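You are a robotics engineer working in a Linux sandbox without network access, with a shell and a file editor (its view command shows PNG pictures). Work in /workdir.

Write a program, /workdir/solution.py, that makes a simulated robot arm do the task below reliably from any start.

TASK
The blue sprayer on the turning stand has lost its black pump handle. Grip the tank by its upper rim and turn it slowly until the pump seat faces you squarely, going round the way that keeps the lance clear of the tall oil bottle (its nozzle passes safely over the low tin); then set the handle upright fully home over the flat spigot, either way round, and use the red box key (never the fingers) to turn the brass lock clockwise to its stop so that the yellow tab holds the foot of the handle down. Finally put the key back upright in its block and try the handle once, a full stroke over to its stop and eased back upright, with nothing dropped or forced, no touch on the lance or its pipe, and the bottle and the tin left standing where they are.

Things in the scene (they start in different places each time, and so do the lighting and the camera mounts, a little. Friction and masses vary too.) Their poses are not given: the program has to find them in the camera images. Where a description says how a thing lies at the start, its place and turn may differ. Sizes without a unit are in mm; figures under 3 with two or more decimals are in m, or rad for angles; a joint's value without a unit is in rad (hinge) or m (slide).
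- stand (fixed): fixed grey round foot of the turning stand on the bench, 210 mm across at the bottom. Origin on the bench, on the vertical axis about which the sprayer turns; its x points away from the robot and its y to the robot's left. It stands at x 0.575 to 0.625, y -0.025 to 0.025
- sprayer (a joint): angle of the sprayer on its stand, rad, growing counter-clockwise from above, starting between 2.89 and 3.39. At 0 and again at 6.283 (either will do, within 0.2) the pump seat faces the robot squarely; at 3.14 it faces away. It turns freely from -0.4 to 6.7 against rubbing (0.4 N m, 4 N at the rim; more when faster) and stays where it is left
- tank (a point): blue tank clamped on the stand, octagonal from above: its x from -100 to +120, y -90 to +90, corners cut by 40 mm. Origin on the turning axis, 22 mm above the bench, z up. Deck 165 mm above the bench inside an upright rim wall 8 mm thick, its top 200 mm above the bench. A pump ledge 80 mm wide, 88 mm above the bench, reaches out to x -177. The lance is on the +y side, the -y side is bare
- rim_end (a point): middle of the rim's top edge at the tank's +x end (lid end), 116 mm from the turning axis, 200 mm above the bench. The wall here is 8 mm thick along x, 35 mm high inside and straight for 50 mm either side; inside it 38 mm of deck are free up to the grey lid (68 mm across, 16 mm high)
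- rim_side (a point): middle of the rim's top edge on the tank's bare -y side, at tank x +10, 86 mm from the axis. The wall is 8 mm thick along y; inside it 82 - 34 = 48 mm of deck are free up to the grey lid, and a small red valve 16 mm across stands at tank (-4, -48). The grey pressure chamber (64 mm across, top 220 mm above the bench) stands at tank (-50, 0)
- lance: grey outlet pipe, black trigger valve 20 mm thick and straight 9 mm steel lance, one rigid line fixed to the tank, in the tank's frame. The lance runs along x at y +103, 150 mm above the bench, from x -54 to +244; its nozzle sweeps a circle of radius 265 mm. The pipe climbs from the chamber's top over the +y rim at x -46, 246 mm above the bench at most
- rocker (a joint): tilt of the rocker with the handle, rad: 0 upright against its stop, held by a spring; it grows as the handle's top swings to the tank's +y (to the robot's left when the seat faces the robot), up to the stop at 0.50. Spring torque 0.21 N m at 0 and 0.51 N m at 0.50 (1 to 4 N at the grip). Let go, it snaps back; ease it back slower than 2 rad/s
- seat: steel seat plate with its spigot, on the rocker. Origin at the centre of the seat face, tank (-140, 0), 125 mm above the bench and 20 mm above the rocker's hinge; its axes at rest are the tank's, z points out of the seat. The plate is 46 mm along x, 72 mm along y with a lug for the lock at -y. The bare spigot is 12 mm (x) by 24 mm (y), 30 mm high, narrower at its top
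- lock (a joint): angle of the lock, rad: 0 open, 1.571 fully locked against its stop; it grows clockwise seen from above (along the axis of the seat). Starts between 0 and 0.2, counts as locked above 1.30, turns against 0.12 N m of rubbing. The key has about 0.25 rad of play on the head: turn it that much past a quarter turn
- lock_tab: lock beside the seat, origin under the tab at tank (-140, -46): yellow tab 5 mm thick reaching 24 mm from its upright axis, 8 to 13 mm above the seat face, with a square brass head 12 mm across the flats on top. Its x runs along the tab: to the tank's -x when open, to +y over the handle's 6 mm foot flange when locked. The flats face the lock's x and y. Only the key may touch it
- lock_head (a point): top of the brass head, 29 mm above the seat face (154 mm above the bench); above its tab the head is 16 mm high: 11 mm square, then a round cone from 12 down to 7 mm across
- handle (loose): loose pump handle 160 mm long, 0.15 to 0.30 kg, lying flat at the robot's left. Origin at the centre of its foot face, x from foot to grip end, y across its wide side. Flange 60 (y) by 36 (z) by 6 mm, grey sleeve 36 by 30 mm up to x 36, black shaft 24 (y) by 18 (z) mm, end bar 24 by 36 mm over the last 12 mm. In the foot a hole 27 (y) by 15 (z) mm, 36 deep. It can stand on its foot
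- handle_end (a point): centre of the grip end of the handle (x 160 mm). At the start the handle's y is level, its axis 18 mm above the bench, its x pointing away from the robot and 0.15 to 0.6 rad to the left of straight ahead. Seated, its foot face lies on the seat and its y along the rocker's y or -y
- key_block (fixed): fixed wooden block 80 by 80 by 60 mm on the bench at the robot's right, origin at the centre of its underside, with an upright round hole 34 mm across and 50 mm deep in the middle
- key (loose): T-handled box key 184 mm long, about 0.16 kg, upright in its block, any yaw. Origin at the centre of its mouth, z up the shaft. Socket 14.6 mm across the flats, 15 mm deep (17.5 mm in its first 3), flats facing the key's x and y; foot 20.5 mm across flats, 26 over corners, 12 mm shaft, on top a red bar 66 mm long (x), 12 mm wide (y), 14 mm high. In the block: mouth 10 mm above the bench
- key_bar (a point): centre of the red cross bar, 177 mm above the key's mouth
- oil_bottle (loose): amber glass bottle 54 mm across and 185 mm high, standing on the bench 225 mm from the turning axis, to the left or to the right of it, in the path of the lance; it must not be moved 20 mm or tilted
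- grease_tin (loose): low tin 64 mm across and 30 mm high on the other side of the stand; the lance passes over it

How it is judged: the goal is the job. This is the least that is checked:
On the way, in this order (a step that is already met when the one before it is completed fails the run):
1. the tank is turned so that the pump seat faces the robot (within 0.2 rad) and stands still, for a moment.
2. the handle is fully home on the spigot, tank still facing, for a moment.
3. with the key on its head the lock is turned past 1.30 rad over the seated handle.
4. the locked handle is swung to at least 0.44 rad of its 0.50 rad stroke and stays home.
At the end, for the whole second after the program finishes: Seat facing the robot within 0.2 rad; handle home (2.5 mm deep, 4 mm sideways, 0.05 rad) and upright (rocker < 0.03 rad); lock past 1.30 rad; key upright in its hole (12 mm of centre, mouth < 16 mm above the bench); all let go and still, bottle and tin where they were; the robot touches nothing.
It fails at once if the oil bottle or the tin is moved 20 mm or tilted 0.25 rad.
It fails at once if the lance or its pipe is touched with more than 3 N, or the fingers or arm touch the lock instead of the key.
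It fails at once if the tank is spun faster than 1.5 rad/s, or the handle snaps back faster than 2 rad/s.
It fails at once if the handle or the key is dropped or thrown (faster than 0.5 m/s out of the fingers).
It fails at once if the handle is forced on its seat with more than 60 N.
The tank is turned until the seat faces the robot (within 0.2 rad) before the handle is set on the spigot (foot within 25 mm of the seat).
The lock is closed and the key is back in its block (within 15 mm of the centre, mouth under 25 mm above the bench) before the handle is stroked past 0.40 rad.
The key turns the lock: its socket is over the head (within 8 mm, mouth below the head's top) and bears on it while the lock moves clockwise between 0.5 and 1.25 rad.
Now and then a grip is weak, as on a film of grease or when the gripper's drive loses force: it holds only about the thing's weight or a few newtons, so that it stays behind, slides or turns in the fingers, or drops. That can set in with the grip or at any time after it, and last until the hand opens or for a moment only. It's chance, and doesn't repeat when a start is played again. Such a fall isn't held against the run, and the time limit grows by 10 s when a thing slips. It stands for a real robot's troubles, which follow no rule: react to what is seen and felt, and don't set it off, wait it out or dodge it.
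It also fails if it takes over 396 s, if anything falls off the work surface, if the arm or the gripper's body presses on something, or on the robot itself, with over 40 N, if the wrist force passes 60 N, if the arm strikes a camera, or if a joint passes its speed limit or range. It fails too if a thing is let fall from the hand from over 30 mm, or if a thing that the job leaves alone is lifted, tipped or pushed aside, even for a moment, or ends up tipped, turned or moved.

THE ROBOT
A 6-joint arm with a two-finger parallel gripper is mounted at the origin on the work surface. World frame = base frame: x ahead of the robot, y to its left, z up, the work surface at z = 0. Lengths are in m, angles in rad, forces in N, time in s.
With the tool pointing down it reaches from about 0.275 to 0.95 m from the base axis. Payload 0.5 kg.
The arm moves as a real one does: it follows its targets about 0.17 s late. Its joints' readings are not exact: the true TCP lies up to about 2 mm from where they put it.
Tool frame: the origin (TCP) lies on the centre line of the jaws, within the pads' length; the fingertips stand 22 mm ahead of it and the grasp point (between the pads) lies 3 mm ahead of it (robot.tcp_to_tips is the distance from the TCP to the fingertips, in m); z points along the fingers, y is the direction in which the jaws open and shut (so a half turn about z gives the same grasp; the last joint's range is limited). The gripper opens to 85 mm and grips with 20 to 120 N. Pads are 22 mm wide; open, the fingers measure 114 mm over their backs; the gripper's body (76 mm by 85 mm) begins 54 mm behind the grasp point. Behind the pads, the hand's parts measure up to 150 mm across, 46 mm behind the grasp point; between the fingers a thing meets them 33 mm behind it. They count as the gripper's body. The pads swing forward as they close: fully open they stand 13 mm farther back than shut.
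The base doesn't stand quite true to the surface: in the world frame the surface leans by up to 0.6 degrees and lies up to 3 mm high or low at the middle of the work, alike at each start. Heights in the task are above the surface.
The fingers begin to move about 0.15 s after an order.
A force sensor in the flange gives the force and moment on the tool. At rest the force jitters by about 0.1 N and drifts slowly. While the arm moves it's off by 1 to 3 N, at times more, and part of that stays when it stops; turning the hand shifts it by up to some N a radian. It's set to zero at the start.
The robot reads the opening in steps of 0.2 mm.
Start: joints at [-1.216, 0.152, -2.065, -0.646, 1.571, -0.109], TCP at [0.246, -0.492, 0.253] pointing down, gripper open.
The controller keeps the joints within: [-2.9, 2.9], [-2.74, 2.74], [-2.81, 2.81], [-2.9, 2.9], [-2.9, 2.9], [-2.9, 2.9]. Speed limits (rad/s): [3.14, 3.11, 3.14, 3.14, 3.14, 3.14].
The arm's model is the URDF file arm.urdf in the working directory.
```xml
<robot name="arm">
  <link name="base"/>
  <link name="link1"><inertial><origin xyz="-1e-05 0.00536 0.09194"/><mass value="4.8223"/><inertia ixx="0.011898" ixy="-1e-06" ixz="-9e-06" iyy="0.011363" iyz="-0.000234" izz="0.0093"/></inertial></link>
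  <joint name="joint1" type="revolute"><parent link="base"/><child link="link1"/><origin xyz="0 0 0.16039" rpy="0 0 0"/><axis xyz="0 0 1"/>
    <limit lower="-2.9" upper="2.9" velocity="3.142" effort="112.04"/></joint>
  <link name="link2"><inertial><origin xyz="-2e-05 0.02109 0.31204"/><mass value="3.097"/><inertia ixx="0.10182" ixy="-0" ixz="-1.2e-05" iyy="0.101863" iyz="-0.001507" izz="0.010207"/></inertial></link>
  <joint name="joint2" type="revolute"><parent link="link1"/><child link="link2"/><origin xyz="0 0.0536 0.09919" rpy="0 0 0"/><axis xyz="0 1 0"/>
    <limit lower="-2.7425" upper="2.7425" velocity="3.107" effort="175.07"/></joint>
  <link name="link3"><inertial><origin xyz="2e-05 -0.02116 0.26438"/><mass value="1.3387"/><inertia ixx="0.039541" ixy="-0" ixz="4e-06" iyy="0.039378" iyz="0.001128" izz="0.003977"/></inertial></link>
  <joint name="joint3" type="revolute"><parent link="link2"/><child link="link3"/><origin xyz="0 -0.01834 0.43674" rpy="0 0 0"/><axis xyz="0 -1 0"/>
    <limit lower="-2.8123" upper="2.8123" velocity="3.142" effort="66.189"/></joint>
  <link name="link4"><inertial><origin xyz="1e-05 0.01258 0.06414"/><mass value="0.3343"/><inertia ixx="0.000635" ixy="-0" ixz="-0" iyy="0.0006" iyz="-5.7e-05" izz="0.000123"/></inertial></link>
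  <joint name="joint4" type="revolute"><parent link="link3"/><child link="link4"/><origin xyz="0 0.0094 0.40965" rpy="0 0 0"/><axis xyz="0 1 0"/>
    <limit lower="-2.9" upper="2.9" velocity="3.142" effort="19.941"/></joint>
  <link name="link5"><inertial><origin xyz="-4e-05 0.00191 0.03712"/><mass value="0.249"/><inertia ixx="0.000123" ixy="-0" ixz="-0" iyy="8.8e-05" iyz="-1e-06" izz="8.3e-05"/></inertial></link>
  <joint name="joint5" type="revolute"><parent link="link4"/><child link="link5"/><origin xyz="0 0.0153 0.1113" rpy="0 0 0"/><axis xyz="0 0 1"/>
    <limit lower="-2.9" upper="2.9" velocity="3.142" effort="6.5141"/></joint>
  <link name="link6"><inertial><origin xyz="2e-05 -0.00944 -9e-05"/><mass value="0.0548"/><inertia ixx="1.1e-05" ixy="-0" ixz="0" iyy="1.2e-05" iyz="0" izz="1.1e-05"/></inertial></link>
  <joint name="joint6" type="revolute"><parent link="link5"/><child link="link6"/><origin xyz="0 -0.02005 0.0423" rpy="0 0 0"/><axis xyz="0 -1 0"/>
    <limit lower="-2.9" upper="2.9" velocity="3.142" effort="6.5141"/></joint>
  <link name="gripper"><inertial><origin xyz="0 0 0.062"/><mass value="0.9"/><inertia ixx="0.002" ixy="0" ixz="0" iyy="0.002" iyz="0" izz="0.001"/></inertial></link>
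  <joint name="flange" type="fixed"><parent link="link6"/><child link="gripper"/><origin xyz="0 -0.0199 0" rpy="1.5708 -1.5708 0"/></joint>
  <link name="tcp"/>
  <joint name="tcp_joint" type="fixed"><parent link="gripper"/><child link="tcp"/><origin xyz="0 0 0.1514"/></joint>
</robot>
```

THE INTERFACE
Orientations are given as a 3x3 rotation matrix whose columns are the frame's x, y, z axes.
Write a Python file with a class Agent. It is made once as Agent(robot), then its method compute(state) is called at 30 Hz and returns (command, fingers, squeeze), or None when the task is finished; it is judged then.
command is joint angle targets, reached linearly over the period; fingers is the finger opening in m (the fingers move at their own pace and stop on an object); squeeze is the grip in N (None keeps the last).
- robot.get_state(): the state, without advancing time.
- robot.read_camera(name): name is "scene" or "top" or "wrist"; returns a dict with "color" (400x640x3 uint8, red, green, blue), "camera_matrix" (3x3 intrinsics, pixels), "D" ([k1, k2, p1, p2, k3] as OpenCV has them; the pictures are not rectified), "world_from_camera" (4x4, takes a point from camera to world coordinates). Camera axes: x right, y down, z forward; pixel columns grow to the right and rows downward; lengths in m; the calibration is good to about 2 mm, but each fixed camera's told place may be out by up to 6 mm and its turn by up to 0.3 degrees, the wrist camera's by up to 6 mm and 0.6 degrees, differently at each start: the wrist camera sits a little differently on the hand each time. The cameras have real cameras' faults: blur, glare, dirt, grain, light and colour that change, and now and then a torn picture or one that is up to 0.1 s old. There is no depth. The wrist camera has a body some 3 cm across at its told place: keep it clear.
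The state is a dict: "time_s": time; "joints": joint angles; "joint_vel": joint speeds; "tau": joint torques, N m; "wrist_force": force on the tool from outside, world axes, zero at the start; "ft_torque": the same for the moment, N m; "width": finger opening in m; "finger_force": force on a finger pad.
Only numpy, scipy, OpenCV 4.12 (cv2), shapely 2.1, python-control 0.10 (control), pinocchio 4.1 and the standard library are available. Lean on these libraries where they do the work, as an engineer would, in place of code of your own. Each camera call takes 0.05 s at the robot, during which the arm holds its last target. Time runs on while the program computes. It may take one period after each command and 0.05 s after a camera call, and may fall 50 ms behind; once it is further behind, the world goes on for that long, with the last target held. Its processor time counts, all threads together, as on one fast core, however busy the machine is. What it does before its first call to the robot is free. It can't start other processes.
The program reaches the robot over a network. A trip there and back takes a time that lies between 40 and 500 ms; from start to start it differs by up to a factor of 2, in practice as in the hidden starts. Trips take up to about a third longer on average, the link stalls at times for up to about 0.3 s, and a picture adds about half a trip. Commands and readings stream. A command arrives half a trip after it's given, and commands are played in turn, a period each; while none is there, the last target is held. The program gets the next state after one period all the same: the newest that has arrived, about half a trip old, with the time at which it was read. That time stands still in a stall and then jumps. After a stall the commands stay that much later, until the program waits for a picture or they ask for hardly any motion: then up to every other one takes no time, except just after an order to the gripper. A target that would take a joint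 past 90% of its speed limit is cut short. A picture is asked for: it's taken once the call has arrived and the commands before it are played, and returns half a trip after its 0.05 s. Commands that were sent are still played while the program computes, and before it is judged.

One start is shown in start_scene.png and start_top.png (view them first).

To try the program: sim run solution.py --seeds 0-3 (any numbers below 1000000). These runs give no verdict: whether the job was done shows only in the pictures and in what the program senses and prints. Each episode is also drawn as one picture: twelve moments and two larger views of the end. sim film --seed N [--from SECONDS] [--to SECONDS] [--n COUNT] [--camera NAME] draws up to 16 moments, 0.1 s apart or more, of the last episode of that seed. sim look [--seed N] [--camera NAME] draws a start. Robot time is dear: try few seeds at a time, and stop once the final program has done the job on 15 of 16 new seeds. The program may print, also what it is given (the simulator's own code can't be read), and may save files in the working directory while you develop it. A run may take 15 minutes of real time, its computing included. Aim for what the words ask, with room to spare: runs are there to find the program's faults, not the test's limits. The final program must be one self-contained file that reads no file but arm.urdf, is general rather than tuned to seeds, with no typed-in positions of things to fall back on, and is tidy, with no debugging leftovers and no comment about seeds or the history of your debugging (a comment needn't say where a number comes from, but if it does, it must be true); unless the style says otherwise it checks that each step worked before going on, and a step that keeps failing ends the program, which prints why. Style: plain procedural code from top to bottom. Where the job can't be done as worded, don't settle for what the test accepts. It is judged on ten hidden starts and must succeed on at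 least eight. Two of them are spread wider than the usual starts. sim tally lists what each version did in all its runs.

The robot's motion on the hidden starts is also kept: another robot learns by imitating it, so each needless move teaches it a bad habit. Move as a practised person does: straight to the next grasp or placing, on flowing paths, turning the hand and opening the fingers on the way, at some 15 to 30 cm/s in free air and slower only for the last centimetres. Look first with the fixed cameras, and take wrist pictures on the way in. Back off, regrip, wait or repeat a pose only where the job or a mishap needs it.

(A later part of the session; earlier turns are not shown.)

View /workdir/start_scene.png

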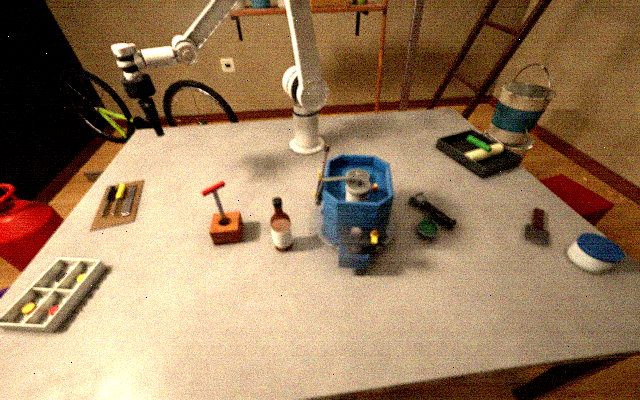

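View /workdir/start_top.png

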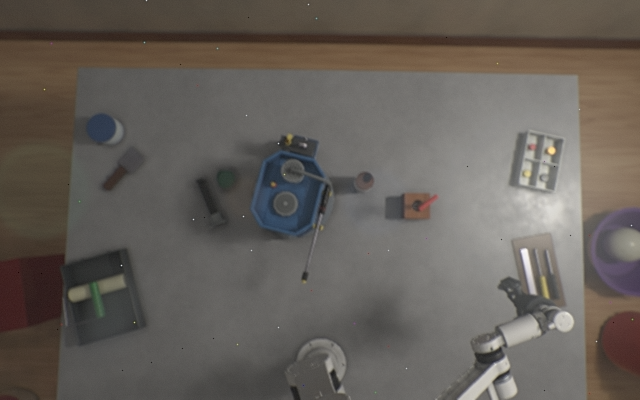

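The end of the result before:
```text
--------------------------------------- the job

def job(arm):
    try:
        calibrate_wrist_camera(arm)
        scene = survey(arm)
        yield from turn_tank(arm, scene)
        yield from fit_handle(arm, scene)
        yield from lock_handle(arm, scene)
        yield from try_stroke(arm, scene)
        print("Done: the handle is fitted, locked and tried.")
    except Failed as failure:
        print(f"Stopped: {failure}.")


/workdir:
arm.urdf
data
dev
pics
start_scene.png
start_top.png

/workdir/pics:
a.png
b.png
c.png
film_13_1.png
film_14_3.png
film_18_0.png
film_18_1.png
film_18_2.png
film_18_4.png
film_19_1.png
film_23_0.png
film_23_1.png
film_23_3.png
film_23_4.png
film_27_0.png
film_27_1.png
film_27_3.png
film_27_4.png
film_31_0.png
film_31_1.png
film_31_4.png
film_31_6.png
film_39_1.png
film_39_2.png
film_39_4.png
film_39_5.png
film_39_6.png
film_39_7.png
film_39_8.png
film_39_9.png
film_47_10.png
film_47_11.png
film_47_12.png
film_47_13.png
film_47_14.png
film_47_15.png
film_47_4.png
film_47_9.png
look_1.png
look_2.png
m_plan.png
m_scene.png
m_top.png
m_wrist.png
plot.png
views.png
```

View /workdir/pics/film_47_10.png

```bash
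cd /workdir; cp dev/V.py solution.py; sim tally; ls -t data | head -12; cat dev/show.py dev/pf.py
```

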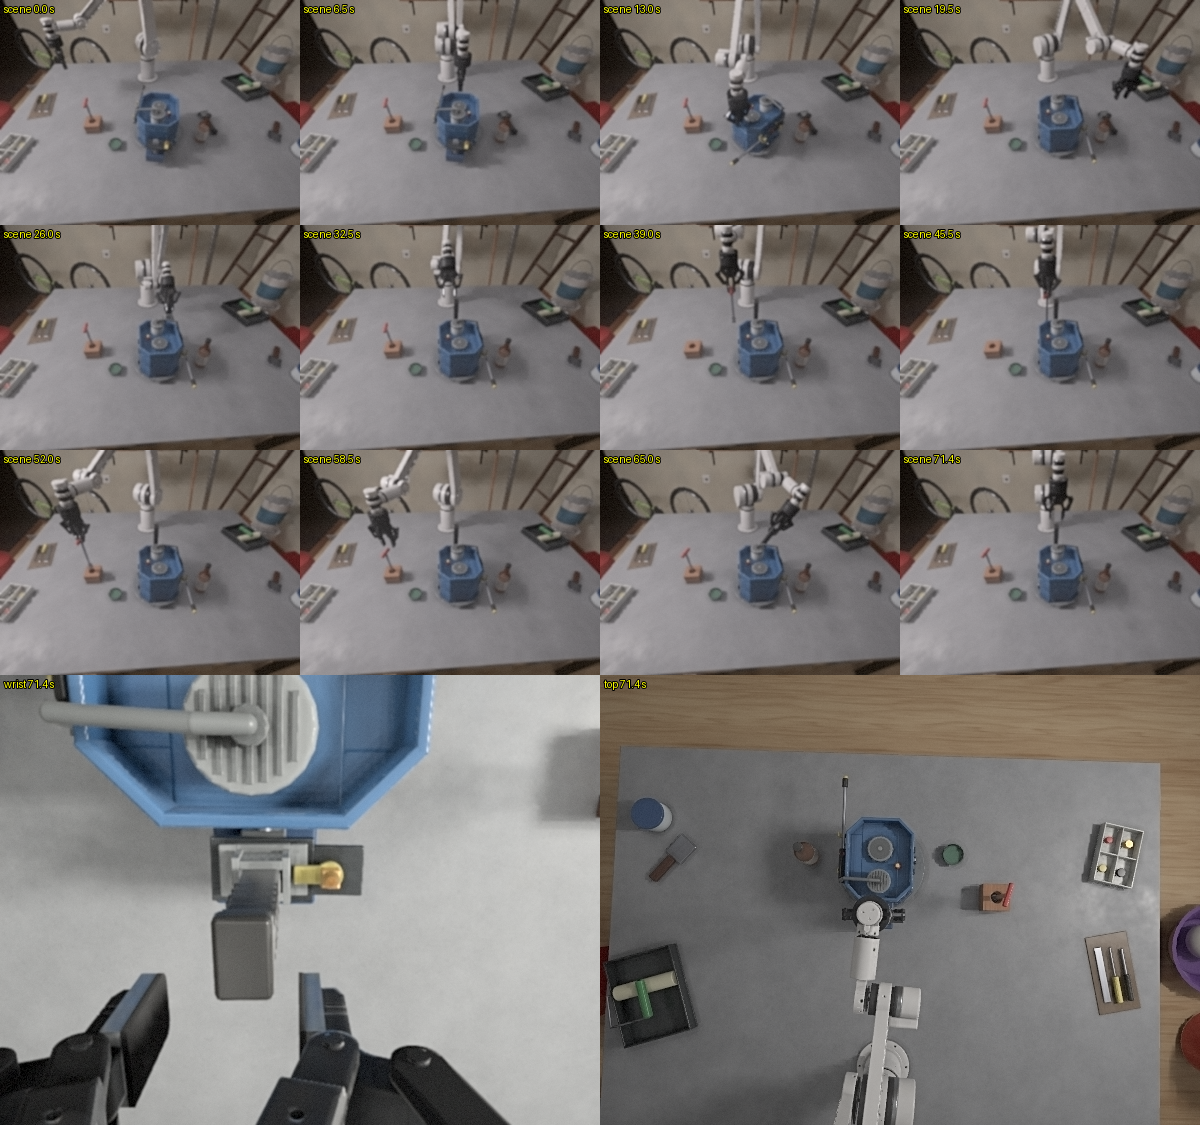

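```text
version 1, dev/probe0.py: 2 runs, on seeds 0-1; peak wrist force 0 N, highest fall 0 mm, largest shift of a thing to be left alone 0 mm
version 2, dev/probe0.py: 10 runs, on seeds 2-11; peak wrist force 0 N, highest fall 0 mm, largest shift of a thing to be left alone 0 mm
version 3, dev/probe1.py: 1 runs, on seeds 1; peak wrist force 2 N, highest fall 0 mm, largest shift of a thing to be left alone 0 mm
version 4, dev/run.py: 1 runs, on seeds 3; peak wrist force 49 N, highest fall 0 mm, largest shift of a thing to be left alone 0 mm
version 5, dev/run.py: 4 runs, on seeds 0-2,4; peak wrist force 53 N, highest fall 1 mm, largest shift of a thing to be left alone 0 mm
version 6, dev/probe2.py: 1 runs, on seeds 1; peak wrist force 1 N, highest fall 0 mm, largest shift of a thing to be left alone 0 mm
version 7, dev/turn.py: 4 runs, on seeds 0-1,3-4; peak wrist force 63 N, highest fall 0 mm, largest shift of a thing to be left alone 0 mm
version 8, dev/turn.py: 4 runs, on seeds 0-1,3-4; peak wrist force 41 N, highest fall 0 mm, largest shift of a thing to be left alone 0 mm
version 9, dev/turn.py: 4 runs, on seeds 0-1,4,6; peak wrist force 32 N, highest fall 0 mm, largest shift of a thing to be left alone 0 mm
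version 10, dev/run.py: 8 runs, on seeds 1-2,4-9; peak wrist force 48 N, highest fall 1 mm, largest shift of a thing to be left alone 0 mm
version 11, dev/run.py: 8 runs, on seeds 4,9-15; peak wrist force 36 N, highest fall 0 mm, largest shift of a thing to be left alone 0 mm
The program as it stands hasn't run.
r_1799218568_6276.pkl
r_1799218571_6373.pkl
r_1799218566_6210.pkl
r_1799218555_5999.pkl
r_1799218445_2707.pkl
r_1799218445_2708.pkl
r_1799218445_2705.pkl
r_1799218445_2711.pkl
r_1799217826_27349.pkl
r_1799217810_26977.pkl
r_1799217793_26519.pkl
r_1799217793_26609.pkl
import V as S,pickle,sys,numpy as np
from V import *
from viz import *
def read(f):
    out=[]
    with open(f,'rb') as h:
        while True:
            try: out.append(pickle.load(h))
            except Exception: return out
def plot(L,t0=0,t1=1e9):
    import matplotlib.pyplot as plt
    T=[x for x in L if x[0]=='tick' and x[2] is not None and t0<=x[1]['time_s']<=t1]
    t=np.array([x[1]['time_s'] for x in T]); f,ax=plt.subplots(5,figsize=(19,13),sharex=True)
    C=np.array([coords(hand_pose(x[1]['joints'])) for x in T]); D=np.array([coords(x[3]) for x in T])
    for i,c in enumerate('rgb'):
        ax[0].plot(t,C[:,i],c); ax[0].plot(t,D[:,i],c+':'); ax[1].plot(t,C[:,3+i],c); ax[1].plot(t,D[:,3+i],c+':')
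        ax[2].plot(t,[x[1]['wrist_force'][i] for x in T],c); ax[3].plot(t,[x[1]['ft_torque'][i] for x in T],c)
    ax[4].plot(t,[x[1]['width']*1e3 for x in T]); ax[4].plot(t,[x[1]['finger_force'] for x in T]); ax[4].plot(t,[x[2][1]*1e3 for x in T],':')
    for a in ax: a.grid()
    plt.tight_layout(); plt.savefig('/workdir/pics/plot.png')
if __name__=='__main__':
    L=read(sys.argv[1]); t0,t1=map(float,sys.argv[2:4]) if len(sys.argv)>2 else (0,1e9)
    plot(L,t0,t1); ims=[]
    for x in L:
        if x[0]=='view' and t0<=x[2]<=t1:
            v=make_view(x[3],x[4]); fits=[y for y in L if y[0]=='fit' and y[1]==x[1]]
            im=None; items=[]
            c=v.colour; im=(255*(c[:,:,::-1]/np.percentile(c,99.5)).clip(0,1)**.7).astype(np.uint8).copy()
            for k,y in enumerate(fits):
                v.cover=y[8]; P_,n=outline(v,y[2],y[7][0],6)
                for u in project(v,apply(y[7][0],P_)): cv2.circle(im,tuple(np.round(u*16).astype(int)),10,[(0,255,0),(0,0,255),(255,0,255),(0,255,255)][k%4],-1,cv2.LINE_AA,4)
            cv2.putText(im,'%d t=%.1f '%(x[1],x[2])+' '.join('%.2f'%y[7][1] for y in fits),(5,18),0,.55,(0,255,255),2); ims.append(im)
    if ims: sheet(ims,'views.png',3)
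from show import *
import matplotlib.pyplot as plt,glob
fs=sorted(glob.glob('../data/r_*'))[-int(sys.argv[1]):]; t0,t1=map(float,sys.argv[2:4])
f,ax=plt.subplots(4,len(fs),figsize=(20,12),squeeze=False)
for c,fn in enumerate(fs):
    T=[x for x in read(fn) if x[0]=='tick' and x[2] is not None and t0<=x[1]['time_s']<=t1];t=np.array([x[1]['time_s'] for x in T])
    ax[0,c].set_title(fn[-9:]);ax[0,c].plot(t,[x[1]['wrist_force'] for x in T]);ax[1,c].plot(t,[x[1]['ft_torque'] for x in T]);ax[2,c].plot(t,[(x[1]['tau']-pin.computeGeneralizedGravity(MODEL,DATA,x[1]['joints']))[:4] for x in T]);ax[3,c].plot(t,[(x[1]['width']*1e3,x[1]['finger_force']) for x in T])
for a in ax.ravel(): a.grid()
plt.tight_layout();plt.savefig('../pics/c.png')
```

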